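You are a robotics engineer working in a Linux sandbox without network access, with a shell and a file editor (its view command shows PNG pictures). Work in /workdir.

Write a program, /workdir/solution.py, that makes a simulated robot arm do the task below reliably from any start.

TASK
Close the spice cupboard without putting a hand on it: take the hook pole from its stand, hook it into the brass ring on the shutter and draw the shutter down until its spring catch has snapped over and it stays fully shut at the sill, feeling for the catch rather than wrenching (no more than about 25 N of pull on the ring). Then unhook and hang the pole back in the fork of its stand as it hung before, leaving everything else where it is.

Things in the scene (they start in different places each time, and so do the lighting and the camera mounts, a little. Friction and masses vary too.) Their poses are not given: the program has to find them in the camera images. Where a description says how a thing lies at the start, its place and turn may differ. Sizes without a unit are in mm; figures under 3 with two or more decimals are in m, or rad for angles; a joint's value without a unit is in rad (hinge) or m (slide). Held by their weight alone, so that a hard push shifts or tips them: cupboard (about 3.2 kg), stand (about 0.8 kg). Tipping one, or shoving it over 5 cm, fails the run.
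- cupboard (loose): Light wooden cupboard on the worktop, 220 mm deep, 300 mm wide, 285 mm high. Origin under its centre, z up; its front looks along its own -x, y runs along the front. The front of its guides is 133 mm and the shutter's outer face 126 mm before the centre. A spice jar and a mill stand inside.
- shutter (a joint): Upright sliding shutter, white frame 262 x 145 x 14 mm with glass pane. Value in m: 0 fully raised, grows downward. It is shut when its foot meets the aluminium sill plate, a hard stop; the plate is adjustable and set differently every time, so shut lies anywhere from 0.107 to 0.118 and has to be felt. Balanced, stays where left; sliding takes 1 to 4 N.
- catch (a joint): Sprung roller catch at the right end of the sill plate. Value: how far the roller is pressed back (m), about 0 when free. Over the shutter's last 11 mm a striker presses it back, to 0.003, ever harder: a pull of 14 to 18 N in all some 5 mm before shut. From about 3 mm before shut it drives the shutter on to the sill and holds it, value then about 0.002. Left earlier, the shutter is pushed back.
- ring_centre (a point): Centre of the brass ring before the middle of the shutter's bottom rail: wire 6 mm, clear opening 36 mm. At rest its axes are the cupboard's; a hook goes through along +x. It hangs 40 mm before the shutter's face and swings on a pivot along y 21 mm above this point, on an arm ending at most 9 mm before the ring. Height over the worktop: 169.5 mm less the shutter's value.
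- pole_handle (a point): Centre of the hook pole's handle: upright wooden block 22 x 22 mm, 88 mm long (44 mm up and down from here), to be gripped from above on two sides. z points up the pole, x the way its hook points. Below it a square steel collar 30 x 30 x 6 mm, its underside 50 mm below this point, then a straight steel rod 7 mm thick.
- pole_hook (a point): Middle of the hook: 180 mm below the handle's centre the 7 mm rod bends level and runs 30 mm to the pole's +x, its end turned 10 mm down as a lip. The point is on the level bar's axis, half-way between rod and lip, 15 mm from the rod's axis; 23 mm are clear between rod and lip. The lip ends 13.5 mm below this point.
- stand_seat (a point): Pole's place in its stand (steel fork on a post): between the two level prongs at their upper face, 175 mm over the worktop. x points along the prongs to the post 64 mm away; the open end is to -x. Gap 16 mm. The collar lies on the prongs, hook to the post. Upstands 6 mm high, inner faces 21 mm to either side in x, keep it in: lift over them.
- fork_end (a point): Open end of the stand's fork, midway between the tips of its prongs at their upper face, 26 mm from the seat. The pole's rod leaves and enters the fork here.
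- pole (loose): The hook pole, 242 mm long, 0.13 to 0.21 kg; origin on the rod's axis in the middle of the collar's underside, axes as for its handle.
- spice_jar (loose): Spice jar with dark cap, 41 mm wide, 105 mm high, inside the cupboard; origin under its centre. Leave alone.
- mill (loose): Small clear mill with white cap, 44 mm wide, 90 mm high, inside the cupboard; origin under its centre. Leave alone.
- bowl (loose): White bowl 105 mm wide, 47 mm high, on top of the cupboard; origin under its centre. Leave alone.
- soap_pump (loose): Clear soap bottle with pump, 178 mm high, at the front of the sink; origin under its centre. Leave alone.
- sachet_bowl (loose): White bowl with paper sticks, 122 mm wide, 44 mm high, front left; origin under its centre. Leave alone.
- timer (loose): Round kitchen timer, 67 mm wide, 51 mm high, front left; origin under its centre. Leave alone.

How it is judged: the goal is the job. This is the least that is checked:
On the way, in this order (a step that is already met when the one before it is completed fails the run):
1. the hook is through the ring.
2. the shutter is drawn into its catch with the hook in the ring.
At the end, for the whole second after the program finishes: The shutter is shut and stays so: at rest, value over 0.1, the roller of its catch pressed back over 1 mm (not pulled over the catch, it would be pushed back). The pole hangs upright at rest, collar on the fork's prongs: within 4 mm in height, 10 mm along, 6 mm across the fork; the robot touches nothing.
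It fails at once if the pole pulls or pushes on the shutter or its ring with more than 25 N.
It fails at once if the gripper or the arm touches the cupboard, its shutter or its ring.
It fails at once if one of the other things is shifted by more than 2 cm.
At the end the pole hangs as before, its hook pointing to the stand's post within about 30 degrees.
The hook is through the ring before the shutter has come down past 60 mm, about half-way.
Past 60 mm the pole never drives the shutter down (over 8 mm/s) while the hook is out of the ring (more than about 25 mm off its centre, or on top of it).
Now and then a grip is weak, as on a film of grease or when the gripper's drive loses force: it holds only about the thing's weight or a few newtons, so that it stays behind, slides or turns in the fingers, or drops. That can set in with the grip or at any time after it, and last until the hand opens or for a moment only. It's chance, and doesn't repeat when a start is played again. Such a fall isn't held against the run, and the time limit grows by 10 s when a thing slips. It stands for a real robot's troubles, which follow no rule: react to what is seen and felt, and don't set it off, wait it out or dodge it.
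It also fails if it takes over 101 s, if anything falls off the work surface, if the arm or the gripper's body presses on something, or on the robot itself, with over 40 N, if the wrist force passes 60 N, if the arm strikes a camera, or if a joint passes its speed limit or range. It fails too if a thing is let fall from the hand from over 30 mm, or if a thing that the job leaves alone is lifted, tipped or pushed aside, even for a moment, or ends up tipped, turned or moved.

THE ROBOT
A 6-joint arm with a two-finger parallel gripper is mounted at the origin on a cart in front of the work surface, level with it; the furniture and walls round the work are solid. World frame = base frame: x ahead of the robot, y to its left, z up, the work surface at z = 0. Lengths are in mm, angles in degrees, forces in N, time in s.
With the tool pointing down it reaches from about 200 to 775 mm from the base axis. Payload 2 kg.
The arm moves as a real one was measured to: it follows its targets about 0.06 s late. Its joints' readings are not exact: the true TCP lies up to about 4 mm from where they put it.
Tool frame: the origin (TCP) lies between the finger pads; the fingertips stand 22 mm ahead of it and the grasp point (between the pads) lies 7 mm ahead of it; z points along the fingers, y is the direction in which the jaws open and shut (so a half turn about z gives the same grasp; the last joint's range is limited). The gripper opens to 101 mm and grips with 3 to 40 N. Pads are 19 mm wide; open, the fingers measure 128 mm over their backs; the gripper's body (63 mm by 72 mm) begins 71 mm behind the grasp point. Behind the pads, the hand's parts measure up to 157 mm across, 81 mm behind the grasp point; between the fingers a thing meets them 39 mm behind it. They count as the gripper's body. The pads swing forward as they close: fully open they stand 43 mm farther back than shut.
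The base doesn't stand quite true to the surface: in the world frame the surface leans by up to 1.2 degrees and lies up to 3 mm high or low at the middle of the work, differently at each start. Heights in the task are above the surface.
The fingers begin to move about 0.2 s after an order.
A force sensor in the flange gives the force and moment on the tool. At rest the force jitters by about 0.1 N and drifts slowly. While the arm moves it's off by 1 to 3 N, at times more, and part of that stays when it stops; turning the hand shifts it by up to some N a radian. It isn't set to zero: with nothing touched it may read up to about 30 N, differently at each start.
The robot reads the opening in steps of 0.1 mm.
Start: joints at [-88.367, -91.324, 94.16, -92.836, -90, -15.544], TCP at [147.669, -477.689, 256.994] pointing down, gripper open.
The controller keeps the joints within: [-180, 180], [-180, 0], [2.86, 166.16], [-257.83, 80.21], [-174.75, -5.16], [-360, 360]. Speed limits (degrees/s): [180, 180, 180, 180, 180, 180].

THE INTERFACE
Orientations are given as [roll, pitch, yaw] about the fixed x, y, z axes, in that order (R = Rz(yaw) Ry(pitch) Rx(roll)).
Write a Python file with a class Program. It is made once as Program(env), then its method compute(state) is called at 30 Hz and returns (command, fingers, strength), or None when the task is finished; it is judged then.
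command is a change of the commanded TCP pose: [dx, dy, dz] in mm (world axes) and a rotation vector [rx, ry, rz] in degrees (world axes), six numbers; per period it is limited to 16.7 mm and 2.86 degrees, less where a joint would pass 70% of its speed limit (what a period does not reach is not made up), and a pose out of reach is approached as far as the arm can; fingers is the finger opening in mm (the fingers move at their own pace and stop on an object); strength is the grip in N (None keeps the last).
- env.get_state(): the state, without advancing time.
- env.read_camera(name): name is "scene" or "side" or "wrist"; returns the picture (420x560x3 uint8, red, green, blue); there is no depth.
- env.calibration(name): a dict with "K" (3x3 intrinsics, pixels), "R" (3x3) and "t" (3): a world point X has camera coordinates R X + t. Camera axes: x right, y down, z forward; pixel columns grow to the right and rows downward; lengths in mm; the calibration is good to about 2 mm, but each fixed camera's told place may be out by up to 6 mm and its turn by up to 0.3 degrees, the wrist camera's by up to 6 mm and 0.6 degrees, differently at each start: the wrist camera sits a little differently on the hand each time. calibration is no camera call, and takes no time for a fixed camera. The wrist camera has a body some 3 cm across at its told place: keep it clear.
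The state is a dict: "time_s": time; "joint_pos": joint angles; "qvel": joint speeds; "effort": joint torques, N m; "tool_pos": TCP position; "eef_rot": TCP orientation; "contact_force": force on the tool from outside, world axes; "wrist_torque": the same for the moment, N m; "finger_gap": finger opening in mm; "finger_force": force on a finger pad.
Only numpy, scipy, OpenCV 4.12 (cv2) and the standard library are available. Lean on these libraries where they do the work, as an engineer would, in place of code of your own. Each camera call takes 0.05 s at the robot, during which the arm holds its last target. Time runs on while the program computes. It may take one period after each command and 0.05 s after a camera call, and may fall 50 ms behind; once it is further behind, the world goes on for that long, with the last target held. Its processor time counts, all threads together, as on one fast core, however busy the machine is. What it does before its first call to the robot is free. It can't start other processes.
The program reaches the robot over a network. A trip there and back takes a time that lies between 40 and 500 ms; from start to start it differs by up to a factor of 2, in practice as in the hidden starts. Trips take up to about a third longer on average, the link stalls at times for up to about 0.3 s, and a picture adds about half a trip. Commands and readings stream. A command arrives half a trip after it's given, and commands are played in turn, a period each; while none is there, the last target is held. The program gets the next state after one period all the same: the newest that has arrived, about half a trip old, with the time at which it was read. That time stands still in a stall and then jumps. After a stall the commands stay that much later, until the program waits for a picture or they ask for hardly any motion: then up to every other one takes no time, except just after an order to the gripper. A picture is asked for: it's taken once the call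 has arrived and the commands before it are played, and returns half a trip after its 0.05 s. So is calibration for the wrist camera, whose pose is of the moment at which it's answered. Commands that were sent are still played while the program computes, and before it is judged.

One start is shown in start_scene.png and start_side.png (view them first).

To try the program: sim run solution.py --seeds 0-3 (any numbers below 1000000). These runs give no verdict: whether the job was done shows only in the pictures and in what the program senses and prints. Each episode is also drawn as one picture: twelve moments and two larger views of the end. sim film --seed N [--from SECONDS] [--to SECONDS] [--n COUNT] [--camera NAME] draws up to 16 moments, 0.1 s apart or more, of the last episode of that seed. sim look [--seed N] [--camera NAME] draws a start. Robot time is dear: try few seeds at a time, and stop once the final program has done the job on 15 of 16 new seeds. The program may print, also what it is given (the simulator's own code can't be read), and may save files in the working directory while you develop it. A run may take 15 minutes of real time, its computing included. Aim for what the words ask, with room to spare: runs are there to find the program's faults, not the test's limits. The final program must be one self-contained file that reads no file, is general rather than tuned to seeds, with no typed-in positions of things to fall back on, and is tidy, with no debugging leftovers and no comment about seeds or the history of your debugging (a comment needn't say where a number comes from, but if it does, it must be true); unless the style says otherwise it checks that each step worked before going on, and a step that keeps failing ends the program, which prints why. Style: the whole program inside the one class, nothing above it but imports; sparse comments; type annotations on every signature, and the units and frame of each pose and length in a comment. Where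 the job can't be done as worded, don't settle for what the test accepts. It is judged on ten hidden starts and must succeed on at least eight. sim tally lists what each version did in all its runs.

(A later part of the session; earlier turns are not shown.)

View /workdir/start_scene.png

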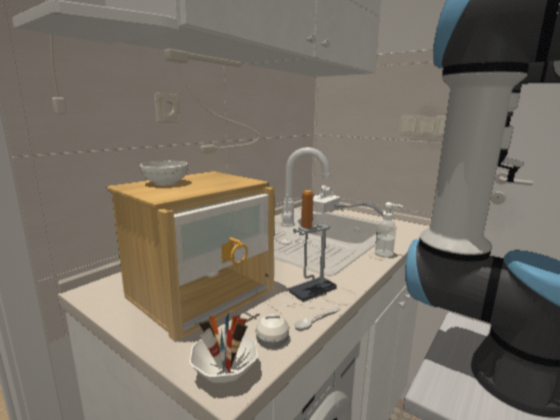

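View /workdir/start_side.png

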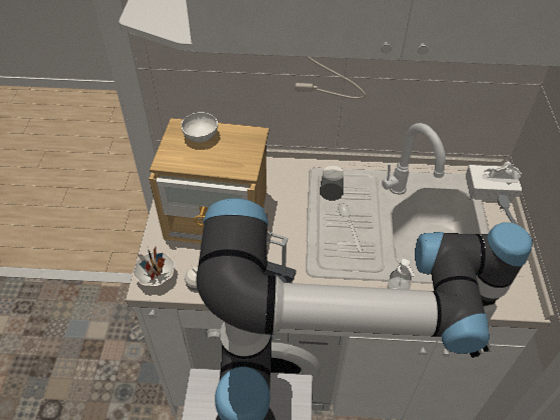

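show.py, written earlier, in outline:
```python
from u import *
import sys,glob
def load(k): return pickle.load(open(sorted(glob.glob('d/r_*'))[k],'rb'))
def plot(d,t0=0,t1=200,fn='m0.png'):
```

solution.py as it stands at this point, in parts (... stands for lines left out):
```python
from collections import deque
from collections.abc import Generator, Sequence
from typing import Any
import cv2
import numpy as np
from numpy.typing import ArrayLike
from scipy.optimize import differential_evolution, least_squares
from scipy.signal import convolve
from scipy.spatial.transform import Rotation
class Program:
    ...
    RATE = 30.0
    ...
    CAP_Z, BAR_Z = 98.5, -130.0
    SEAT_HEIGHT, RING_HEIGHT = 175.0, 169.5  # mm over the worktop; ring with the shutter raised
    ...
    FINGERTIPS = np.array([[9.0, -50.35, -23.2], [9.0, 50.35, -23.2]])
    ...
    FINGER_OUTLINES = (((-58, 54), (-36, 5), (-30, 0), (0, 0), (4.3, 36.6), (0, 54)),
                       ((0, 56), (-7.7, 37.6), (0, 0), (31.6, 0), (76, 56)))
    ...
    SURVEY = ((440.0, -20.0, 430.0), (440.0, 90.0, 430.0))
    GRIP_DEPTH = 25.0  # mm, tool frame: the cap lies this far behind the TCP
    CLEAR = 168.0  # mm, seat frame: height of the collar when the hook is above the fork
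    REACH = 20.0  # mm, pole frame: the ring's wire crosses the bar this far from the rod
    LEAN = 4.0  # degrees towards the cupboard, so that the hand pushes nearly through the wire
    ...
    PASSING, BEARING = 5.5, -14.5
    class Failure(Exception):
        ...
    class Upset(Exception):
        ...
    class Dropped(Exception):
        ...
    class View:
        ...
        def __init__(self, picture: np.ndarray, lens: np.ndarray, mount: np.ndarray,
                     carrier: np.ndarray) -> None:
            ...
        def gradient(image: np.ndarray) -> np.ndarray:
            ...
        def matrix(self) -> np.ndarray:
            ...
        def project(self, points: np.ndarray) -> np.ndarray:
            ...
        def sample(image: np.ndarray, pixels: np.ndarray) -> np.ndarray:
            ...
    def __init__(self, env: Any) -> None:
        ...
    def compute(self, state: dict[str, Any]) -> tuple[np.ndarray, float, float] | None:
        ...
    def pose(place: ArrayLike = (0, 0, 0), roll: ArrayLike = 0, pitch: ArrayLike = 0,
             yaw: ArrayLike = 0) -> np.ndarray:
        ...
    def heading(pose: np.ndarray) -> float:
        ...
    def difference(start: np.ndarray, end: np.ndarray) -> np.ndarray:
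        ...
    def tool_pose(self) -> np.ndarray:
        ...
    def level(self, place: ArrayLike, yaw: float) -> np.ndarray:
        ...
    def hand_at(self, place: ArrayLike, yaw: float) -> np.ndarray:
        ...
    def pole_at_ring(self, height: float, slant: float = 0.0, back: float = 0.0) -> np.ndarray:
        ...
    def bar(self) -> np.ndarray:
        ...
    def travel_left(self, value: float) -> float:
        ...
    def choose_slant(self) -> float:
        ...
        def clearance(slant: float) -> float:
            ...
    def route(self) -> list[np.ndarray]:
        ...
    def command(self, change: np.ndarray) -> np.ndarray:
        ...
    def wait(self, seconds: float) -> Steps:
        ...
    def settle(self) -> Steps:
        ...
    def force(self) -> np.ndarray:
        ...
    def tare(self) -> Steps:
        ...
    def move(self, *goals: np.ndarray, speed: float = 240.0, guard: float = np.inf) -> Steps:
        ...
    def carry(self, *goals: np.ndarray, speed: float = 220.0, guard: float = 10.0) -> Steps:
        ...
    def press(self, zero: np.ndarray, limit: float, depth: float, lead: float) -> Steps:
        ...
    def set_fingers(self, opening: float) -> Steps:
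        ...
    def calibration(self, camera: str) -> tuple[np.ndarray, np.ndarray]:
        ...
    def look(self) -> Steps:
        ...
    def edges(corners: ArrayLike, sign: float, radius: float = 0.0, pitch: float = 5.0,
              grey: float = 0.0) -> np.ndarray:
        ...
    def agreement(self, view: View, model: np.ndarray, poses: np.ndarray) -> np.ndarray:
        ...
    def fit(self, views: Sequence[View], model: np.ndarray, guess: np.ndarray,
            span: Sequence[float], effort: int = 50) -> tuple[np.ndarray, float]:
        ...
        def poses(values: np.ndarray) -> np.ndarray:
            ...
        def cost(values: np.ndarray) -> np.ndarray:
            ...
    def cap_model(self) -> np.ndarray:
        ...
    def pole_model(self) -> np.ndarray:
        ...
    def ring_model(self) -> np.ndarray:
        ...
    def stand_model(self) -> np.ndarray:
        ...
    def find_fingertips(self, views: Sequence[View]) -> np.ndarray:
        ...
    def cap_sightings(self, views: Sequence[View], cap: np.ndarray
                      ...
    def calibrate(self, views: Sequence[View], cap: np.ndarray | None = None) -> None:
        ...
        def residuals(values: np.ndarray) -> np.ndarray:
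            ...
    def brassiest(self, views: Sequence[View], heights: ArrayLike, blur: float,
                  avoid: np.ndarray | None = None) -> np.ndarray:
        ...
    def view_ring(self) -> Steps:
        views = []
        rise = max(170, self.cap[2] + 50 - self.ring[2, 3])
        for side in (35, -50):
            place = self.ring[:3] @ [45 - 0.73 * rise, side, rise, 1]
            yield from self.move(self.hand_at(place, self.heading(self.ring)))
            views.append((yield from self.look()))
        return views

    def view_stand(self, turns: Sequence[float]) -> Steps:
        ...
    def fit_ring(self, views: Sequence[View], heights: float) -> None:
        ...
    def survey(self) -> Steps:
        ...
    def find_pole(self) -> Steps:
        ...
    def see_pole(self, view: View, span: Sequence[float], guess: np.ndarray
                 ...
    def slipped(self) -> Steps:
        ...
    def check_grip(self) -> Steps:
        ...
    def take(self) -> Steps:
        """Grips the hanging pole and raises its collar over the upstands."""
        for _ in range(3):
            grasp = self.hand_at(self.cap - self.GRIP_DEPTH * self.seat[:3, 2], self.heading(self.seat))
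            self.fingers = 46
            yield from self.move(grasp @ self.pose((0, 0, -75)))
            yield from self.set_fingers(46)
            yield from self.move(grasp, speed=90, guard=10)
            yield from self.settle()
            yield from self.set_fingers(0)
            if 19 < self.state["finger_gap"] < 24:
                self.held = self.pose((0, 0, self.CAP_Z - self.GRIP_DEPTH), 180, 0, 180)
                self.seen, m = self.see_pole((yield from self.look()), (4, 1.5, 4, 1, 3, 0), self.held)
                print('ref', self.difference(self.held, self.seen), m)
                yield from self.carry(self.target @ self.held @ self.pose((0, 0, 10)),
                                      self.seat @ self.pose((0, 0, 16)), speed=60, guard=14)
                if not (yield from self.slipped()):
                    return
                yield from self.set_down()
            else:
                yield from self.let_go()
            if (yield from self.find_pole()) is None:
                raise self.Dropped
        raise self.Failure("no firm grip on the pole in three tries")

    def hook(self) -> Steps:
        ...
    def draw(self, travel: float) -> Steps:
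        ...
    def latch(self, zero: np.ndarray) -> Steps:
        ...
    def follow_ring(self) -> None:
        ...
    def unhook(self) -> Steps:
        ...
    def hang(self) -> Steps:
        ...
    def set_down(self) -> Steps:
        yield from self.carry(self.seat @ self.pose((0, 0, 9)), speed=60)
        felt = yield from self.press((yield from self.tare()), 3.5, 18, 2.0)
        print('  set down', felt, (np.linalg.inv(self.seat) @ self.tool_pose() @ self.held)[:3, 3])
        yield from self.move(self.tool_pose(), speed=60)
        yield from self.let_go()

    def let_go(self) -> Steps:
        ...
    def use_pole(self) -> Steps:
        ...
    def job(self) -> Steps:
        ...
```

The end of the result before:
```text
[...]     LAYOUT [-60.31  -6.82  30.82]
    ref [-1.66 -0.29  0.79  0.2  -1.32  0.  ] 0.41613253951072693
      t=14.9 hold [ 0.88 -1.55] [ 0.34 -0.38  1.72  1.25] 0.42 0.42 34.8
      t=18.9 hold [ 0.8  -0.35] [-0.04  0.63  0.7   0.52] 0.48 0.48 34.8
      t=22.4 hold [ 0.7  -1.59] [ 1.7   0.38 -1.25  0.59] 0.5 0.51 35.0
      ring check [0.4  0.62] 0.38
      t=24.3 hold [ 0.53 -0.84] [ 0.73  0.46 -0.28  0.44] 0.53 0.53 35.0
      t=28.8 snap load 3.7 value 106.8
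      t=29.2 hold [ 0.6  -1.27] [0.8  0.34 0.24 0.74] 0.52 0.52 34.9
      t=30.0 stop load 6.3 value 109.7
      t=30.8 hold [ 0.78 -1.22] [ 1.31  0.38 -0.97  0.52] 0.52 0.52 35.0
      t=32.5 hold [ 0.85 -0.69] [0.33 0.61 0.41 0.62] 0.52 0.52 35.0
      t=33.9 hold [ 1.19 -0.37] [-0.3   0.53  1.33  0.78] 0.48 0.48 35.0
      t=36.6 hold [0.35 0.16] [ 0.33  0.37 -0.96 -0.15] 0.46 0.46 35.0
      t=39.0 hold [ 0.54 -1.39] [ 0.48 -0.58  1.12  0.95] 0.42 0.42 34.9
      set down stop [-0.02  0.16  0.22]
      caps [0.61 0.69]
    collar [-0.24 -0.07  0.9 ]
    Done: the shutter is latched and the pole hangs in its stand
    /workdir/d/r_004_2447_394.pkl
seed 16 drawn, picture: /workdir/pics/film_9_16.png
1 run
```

```bash
cd /workdir; python3 show.py -1 6 22 10 47
```

View /workdir/m.png

View /workdir/m0.png

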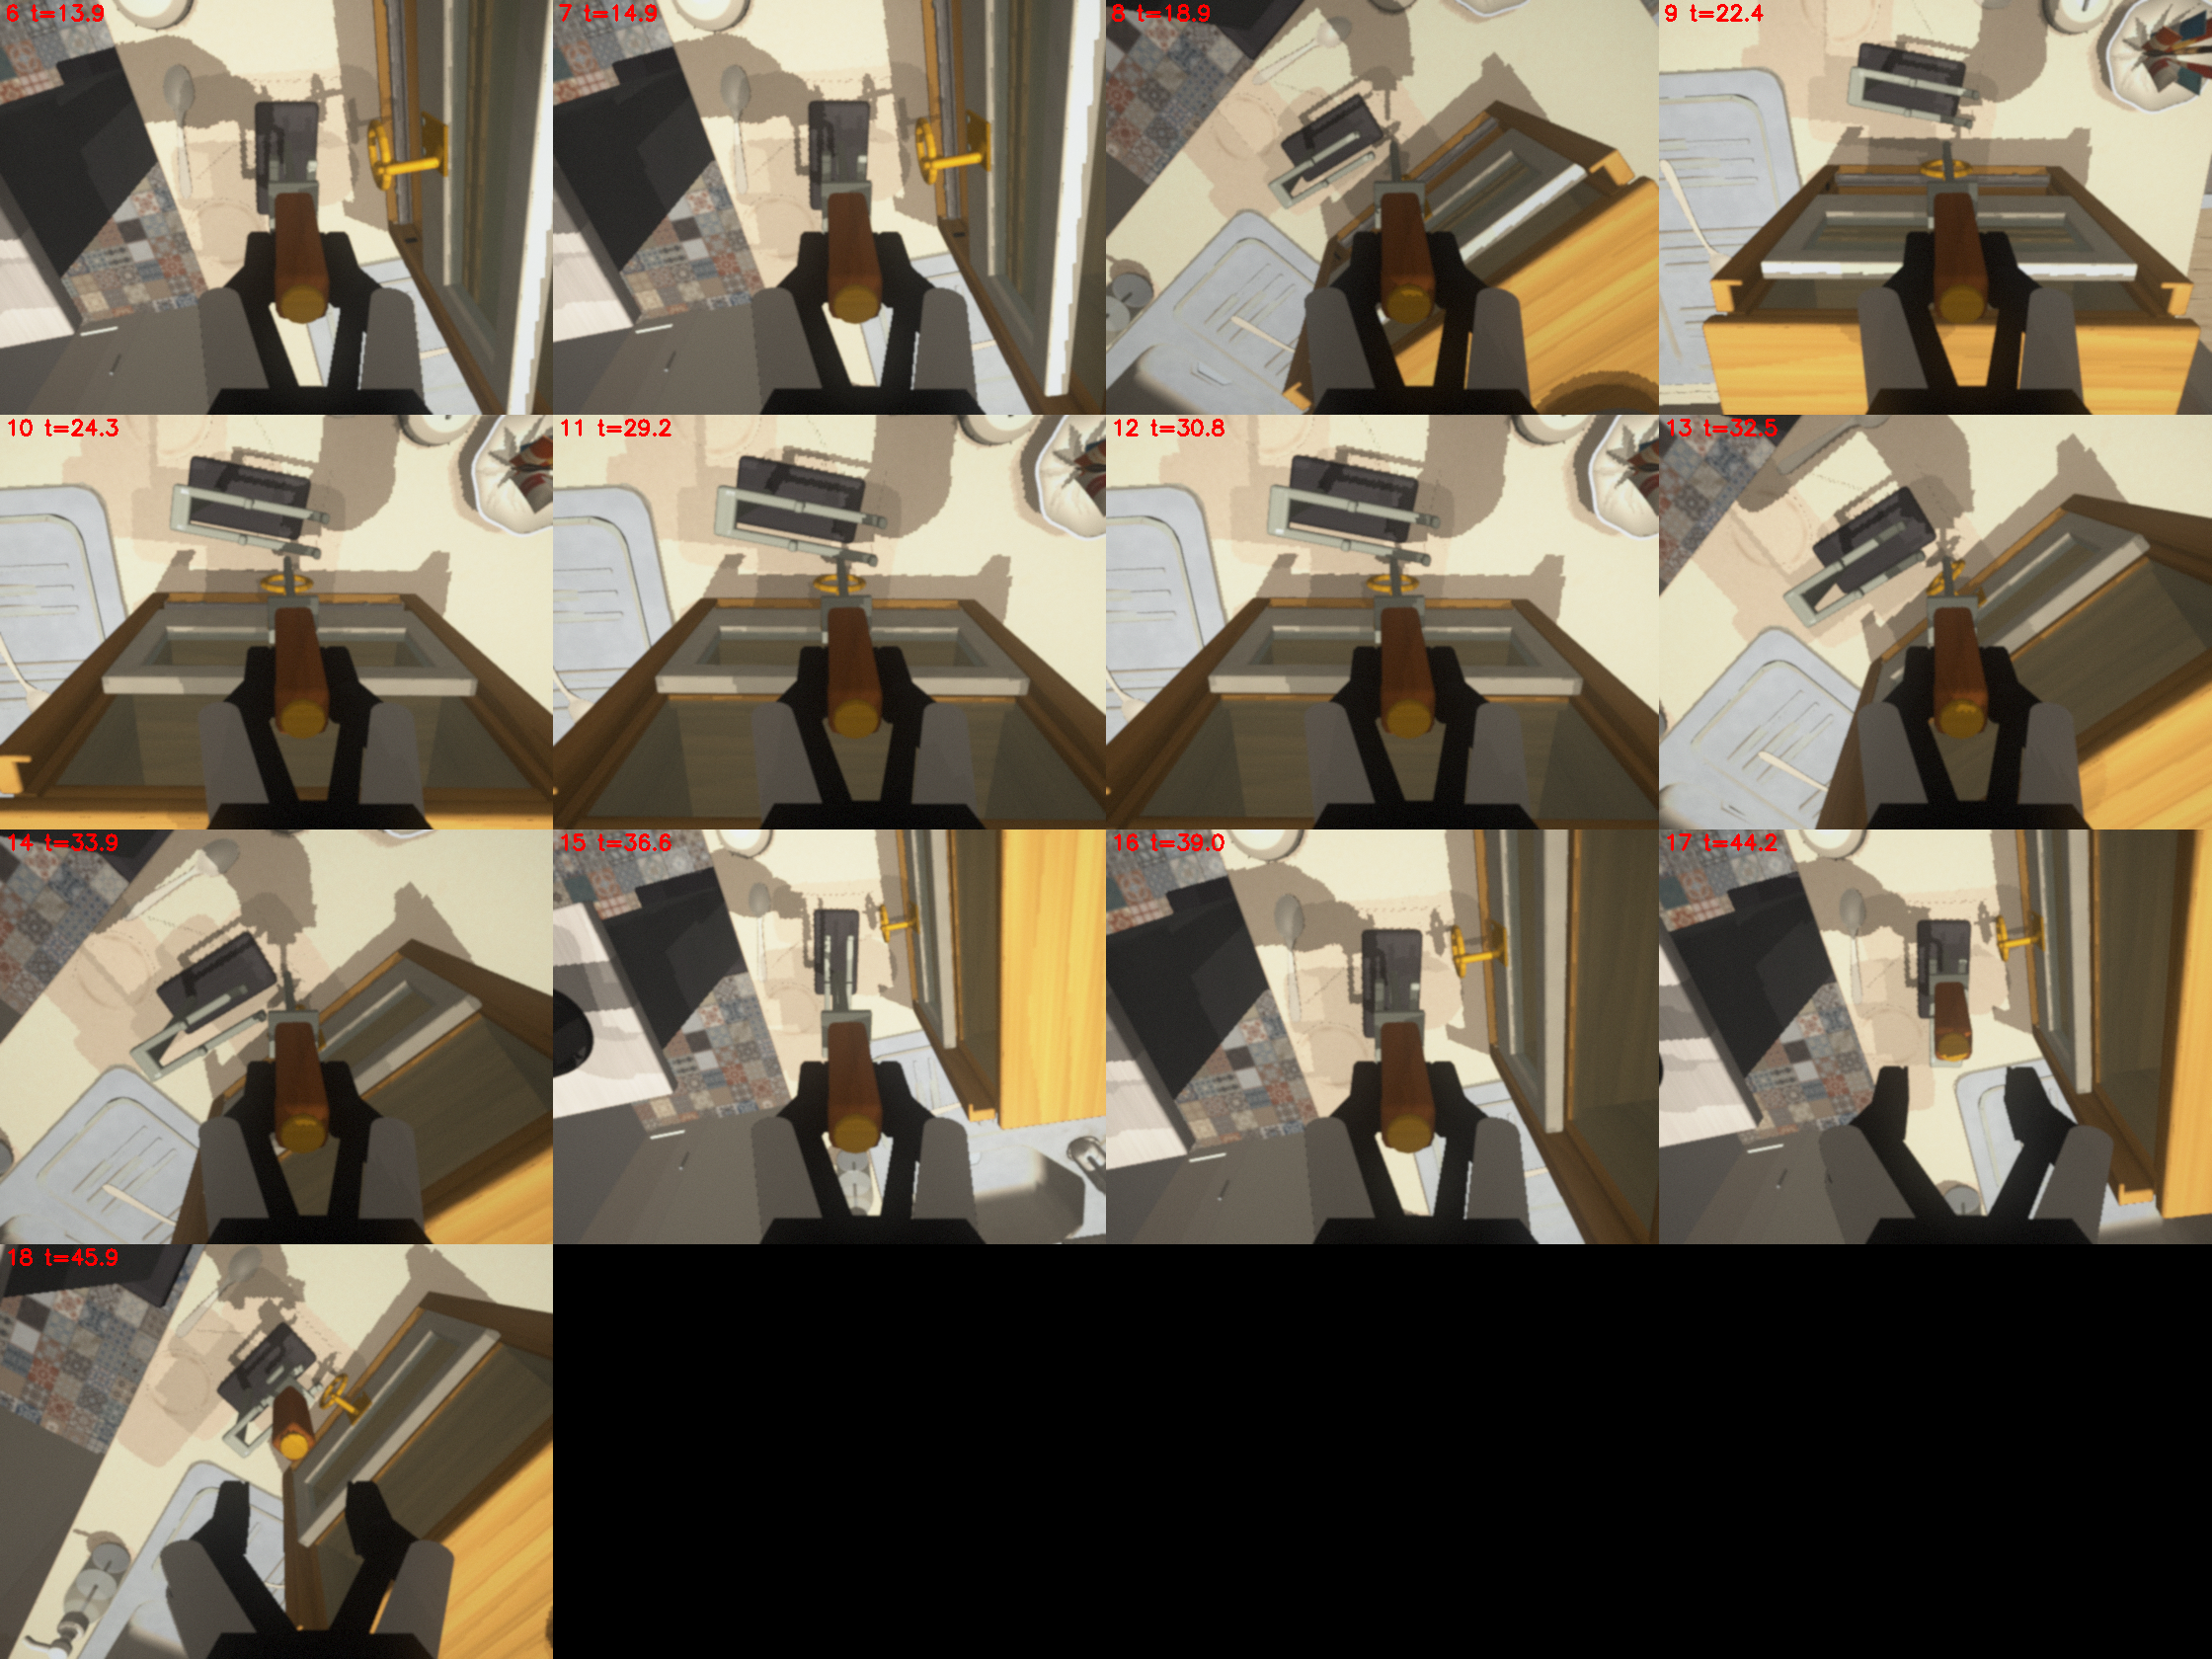

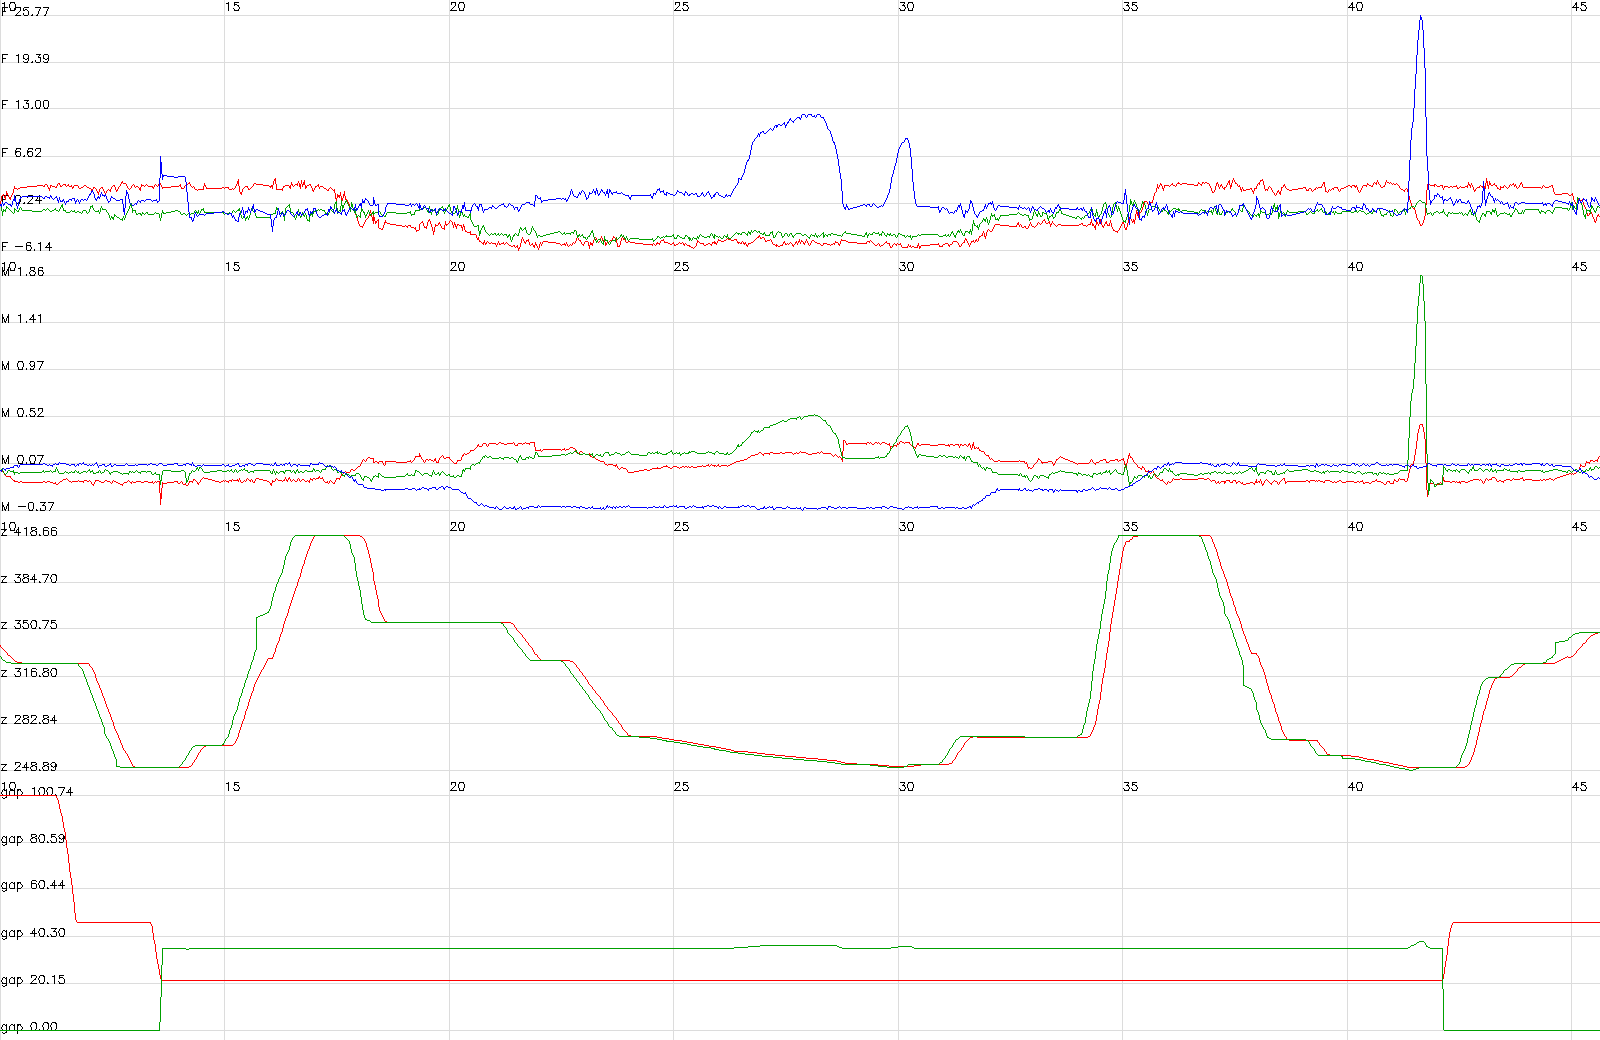

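```bash
cd /workdir; python3 - <<'E'
s=open('solution.py').read()
s=s.replace("for side in (35, -50):","for side in (95, -95):")
s=s.replace("""self.pose((0, 0, 9)), speed=60)
        felt = yield from self.press((yield from self.tare()), 3.5, 18, 2.0)""","""self.pose((0, 0, 5)), speed=60)
        felt = yield from self.press((yield from self.tare()), 2.5, 14, 0.8)""")
s=s.replace("yield from self.move(self.tool_pose(), speed=60)\n        yield from self.let_go()","yield from self.let_go()")
open('solution.py','w').write(s)
E
cat > stat.txt <<'E'
from show import *
np.set_printoptions(precision=1,suppress=True,linewidth=170)
for k in map(int,sys.argv[1:]):
    d=load(k);L=d['log'];t=np.array([l[0]['time_s'] for l in L]);R=Rot.from_euler('xyz',[l[0]['eef_rot'] for l in L],degrees=True)
    F=R.inv().apply([l[0]['contact_force'] for l in L]);M=R.inv().apply([l[0]['wrist_torque'] for l in L]);z=np.array([l[0]['tool_pos'][2] for l in L])
    g=np.array([l[0]['finger_gap'] for l in L])<24
    i0=np.flatnonzero(g)[0]+60;F-=np.median(F[g],0);M-=np.median(M[g],0)
    im=np.full((200,1800,3),255,np.uint8);T=(t-12)*50
    for v in range(-5,25,5): cv2.line(im,(0,150-v*6),(1800,150-v*6),(220,)*3)
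    for v in range(15,50,5): cv2.putText(im,str(v),((v-12)*50,10),0,.4,(0,0,0))
    for Y,c in ((-F[:,2]*6,(255,0,0)),(M[:,0]*60,(0,0,255)),(M[:,1]*60,(0,160,0)),((z-250)*.7,(120,120,120))): cv2.polylines(im,[np.c_[T,150-Y].astype(np.int32)],False,c)
    cv2.putText(im,str(k),(5,30),0,.7,(0,0,0));out=np.vstack([out,im]) if 'out' in dir() else im
cv2.imwrite('m0.png',out)
E
mv stat.txt fstat.py
cat solution.py wrap.txt > dev.py; time sim run dev.py --seeds 20-25 | grep -v -e caps -e 'calibrate [02]'
```

```text
seed 20: ran (31.08 s, 0.47 s of it while the program computed)
  peaks (forces smoothed over 0.04 s; joint_speed as a share of its limit): {'wrist_N': 3.19, 'joint_speed': 0.44}
  printed:
    rough [535.42 174.29 133.45] 0.56 -103.65706243021927 0.41
    calibrate 5 [  0.14  -0.83  -1.3   -0.34  -0.24  -0.11 505.52   5.93 272.29] 0.93
    seat [508.2    3.24 173.79] [   0.99   -0.83 -103.99] 0.36 cap [-0.53 -1.55 98.56]
    ring [531.02 173.92 137.75] 7.5 6.8 0.35 0.48 value 27.7 slant 0
    LAYOUT [ -42.47 -167.46   33.23]
    ref [-1.02  0.18  1.55 -0.03 -0.32 -0.  ] 0.5062053203582764
      t=15.7 hold [-23.92 -10.86] [ 0.05  0.11 16.75  0.22] 0.5 0.5 9.4
      set down stop [-0.01  0.04  1.77]
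    ref [-1.03  0.35  1.34 -0.25 -0.65 -0.  ] 0.5084189176559448
      t=26.0 hold [ 0.45 -0.13] [-0.29 -0.02  0.91  0.36] 0.5 0.5 35.1
    Stopped: the pole or the hand met something on its way
    /workdir/d/r_008_2519_904.pkl
seed 21: ran (20.27 s, 0.42 s of it while the program computed)
  peaks (forces smoothed over 0.04 s; joint_speed as a share of its limit): {'wrist_N': 5.54, 'joint_speed': 0.44}
  printed:
    rough [524.89 207.69 148.31] 0.54 -98.18928458752889 0.35
    calibrate 5 [ -1.23  -2.04  -1.22  -0.14   0.32   0.09 444.4    9.19 275.76] 1.04
    seat [444.19   5.39 177.26] [ -1.34  -0.8  -98.07] 0.35 cap [-2.42 -2.63 98.51]
    ring [523.57 205.84 147.88] -9.2 -11.3 0.42 0.49 value 19.8 slant 0
    LAYOUT [ -39.18 -212.54   25.27]
    ref [-0.26  0.09 -0.44 -0.07 -0.6  -0.  ] 0.5193018913269043
      t=14.7 hold [-0.04  0.1 ] [ 0.07  0.08 -0.33 -0.12] 0.53 0.53 34.4
    Stopped: the pole or the hand met something on its way
    /workdir/d/r_007_2520_632.pkl
seed 22: ran (19.83 s, 0.43 s of it while the program computed)
  peaks (forces smoothed over 0.04 s; joint_speed as a share of its limit): {'wrist_N': 3.2, 'joint_speed': 0.45}
  printed:
    rough [530.87  38.24 140.62] 0.61 -101.07722200877267 0.44
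    calibrate 6 [  0.25   1.48   2.96   0.09  -0.03  -0.12 479.79  -5.05 271.83] 0.62
    seat [478.78  -7.85 173.33] [  -0.45   -1.19 -101.41] 0.4 cap [-0.9  -0.34 98.54]
    ring [532.25  37.86 139.59] 3.1 2.9 0.52 0.54 value 26.7 slant 0
    LAYOUT [-56.12 -43.56  32.25]
    ref [-0.48 -0.11  1.29  0.07 -0.02  0.  ] 0.5545641183853149
      t=14.5 hold [-0.49  1.44] [-0.87  0.04 -0.38 -0.82] 0.55 0.56 35.1
    Stopped: the pole or the hand met something on its way
    /workdir/d/r_006_2521_761.pkl
seed 23: ran (20.97 s, 0.43 s of it while the program computed)
  peaks (forces smoothed over 0.04 s; joint_speed as a share of its limit): {'wrist_N': 4.15, 'joint_speed': 0.44}
  printed:
    rough [464.75 223.97 146.63] 0.41 -95.7318463382406 0.51
    calibrate 4 [ -0.1    1.75  -3.81  -0.19   0.03   0.28 538.97  -2.14 275.54] 0.7
    seat [541.31  -6.18 177.04] [  0.7   -1.   -96.25] 0.34 cap [-2.04 -1.56 98.58]
    ring [462.51 222.07 148.51] -9.8 -9.8 0.3 0.36 value 17.9 slant 0
    LAYOUT [ 116.79 -211.97   23.44]
    ref [-0.93 -0.1   0.7   0.08 -0.79  0.  ] 0.5306350588798523
      t=15.5 hold [-0.21  1.15] [-0.26 -0.12 -1.21 -0.76] 0.55 0.55 34.7
    Stopped: the pole or the hand met something on its way
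    /workdir/d/r_005_2522_692.pkl
seed 24: ran (12.8 s, 0.33 s of it while the program computed)
  peaks (forces smoothed over 0.04 s; joint_speed as a share of its limit): {'wrist_N': 3.05, 'joint_speed': 0.44}
  printed:
    rough [592.23 184.91 180.91] 0.08 -100.20064774370239 0.35
    calibrate 5 [ -4.75  -5.39   1.34  -0.01  -0.24  -0.05 533.44 -18.67 273.62] 0.78
    seat [536.7  -24.13 175.12] [  -0.24    1.5  -100.45] 0.25 cap [-7.34 -4.61 98.32]
    Stopped: the ring is not seen
    /workdir/d/r_009_2556_289.pkl
seed 25: ran (47.2 s, 0.98 s of it while the program computed)
  peaks (forces smoothed over 0.04 s; joint_speed as a share of its limit): {'wrist_N': 10.67, 'joint_speed': 0.44}
  printed:
    rough [564.15 127.   160.02] 0.56 -102.83566813015727 0.45
    calibrate 5 [ -3.43   2.32   0.44  -0.01  -0.39   0.03 509.82  -6.12 273.29] 0.41
    seat [508.23  -9.26 174.79] [  -0.83   -1.11 -103.07] 0.42 cap [-1.51 -0.6  98.55]
    ring [563.33 128.45 162.24] -0.3 -1.5 0.46 0.48 value 3.9 slant 0
    LAYOUT [ -51.57 -139.32    9.38]
    ref [-0.33  0.07  0.87  0.1   0.13 -0.  ] 0.582025945186615
      t=15.3 hold [-0.23  0.98] [-0.39 -0.   -0.69 -0.61] 0.59 0.59 35.2
      t=19.6 hold [0.12 0.51] [-0.17  0.05 -0.42 -0.26] 0.62 0.62 35.2
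      t=22.3 hold [-0.29  0.39] [-0.21  0.01 -0.17 -0.28] 0.62 0.62 35.3
      ring check [ 0.7  -0.17] 0.43
      t=24.7 hold [0.17 0.49] [ 0.02  0.04 -0.8  -0.32] 0.64 0.64 35.4
      t=29.7 snap load 2.7 value 112.7
      t=30.0 hold [0.17 0.56] [ 0.1  -0.02 -1.11 -0.41] 0.64 0.64 35.2
      t=30.7 stop load 6.2 value 115.5
      t=31.5 hold [0.41 0.67] [ 0.29  0.02 -1.69 -0.5 ] 0.64 0.64 35.2
      t=32.5 hold [0.21 0.55] [ 0.26 -0.01 -1.45 -0.46] 0.63 0.63 35.2
      t=33.9 hold [0.46 0.6 ] [ 0.38 -0.12 -1.78 -0.48] 0.63 0.63 35.2
      t=37.2 hold [0.13 0.5 ] [ 0.03  0.23 -0.86 -0.35] 0.59 0.59 35.2
      t=39.5 hold [-0.1   0.75] [-0.37  0.07 -0.36 -0.41] 0.59 0.59 35.2
      set down stop [ 0.   -0.04  0.27]
    collar [-0.13  0.06  0.3 ]
    Done: the shutter is latched and the pole hangs in its stand
    /workdir/d/r_010_2559_270.pkl
seed 20 drawn, picture: /workdir/pics/film_15_20.png
seed 21 drawn, picture: /workdir/pics/film_15_21.png
seed 22 drawn, picture: /workdir/pics/film_15_22.png
seed 23 drawn, picture: /workdir/pics/film_15_23.png
seed 24 drawn, picture: /workdir/pics/film_15_24.png
seed 25 drawn, picture: /workdir/pics/film_15_25.png
6 run

real	2m16.425s
user	0m0.046s
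sys	0m0.003s
```

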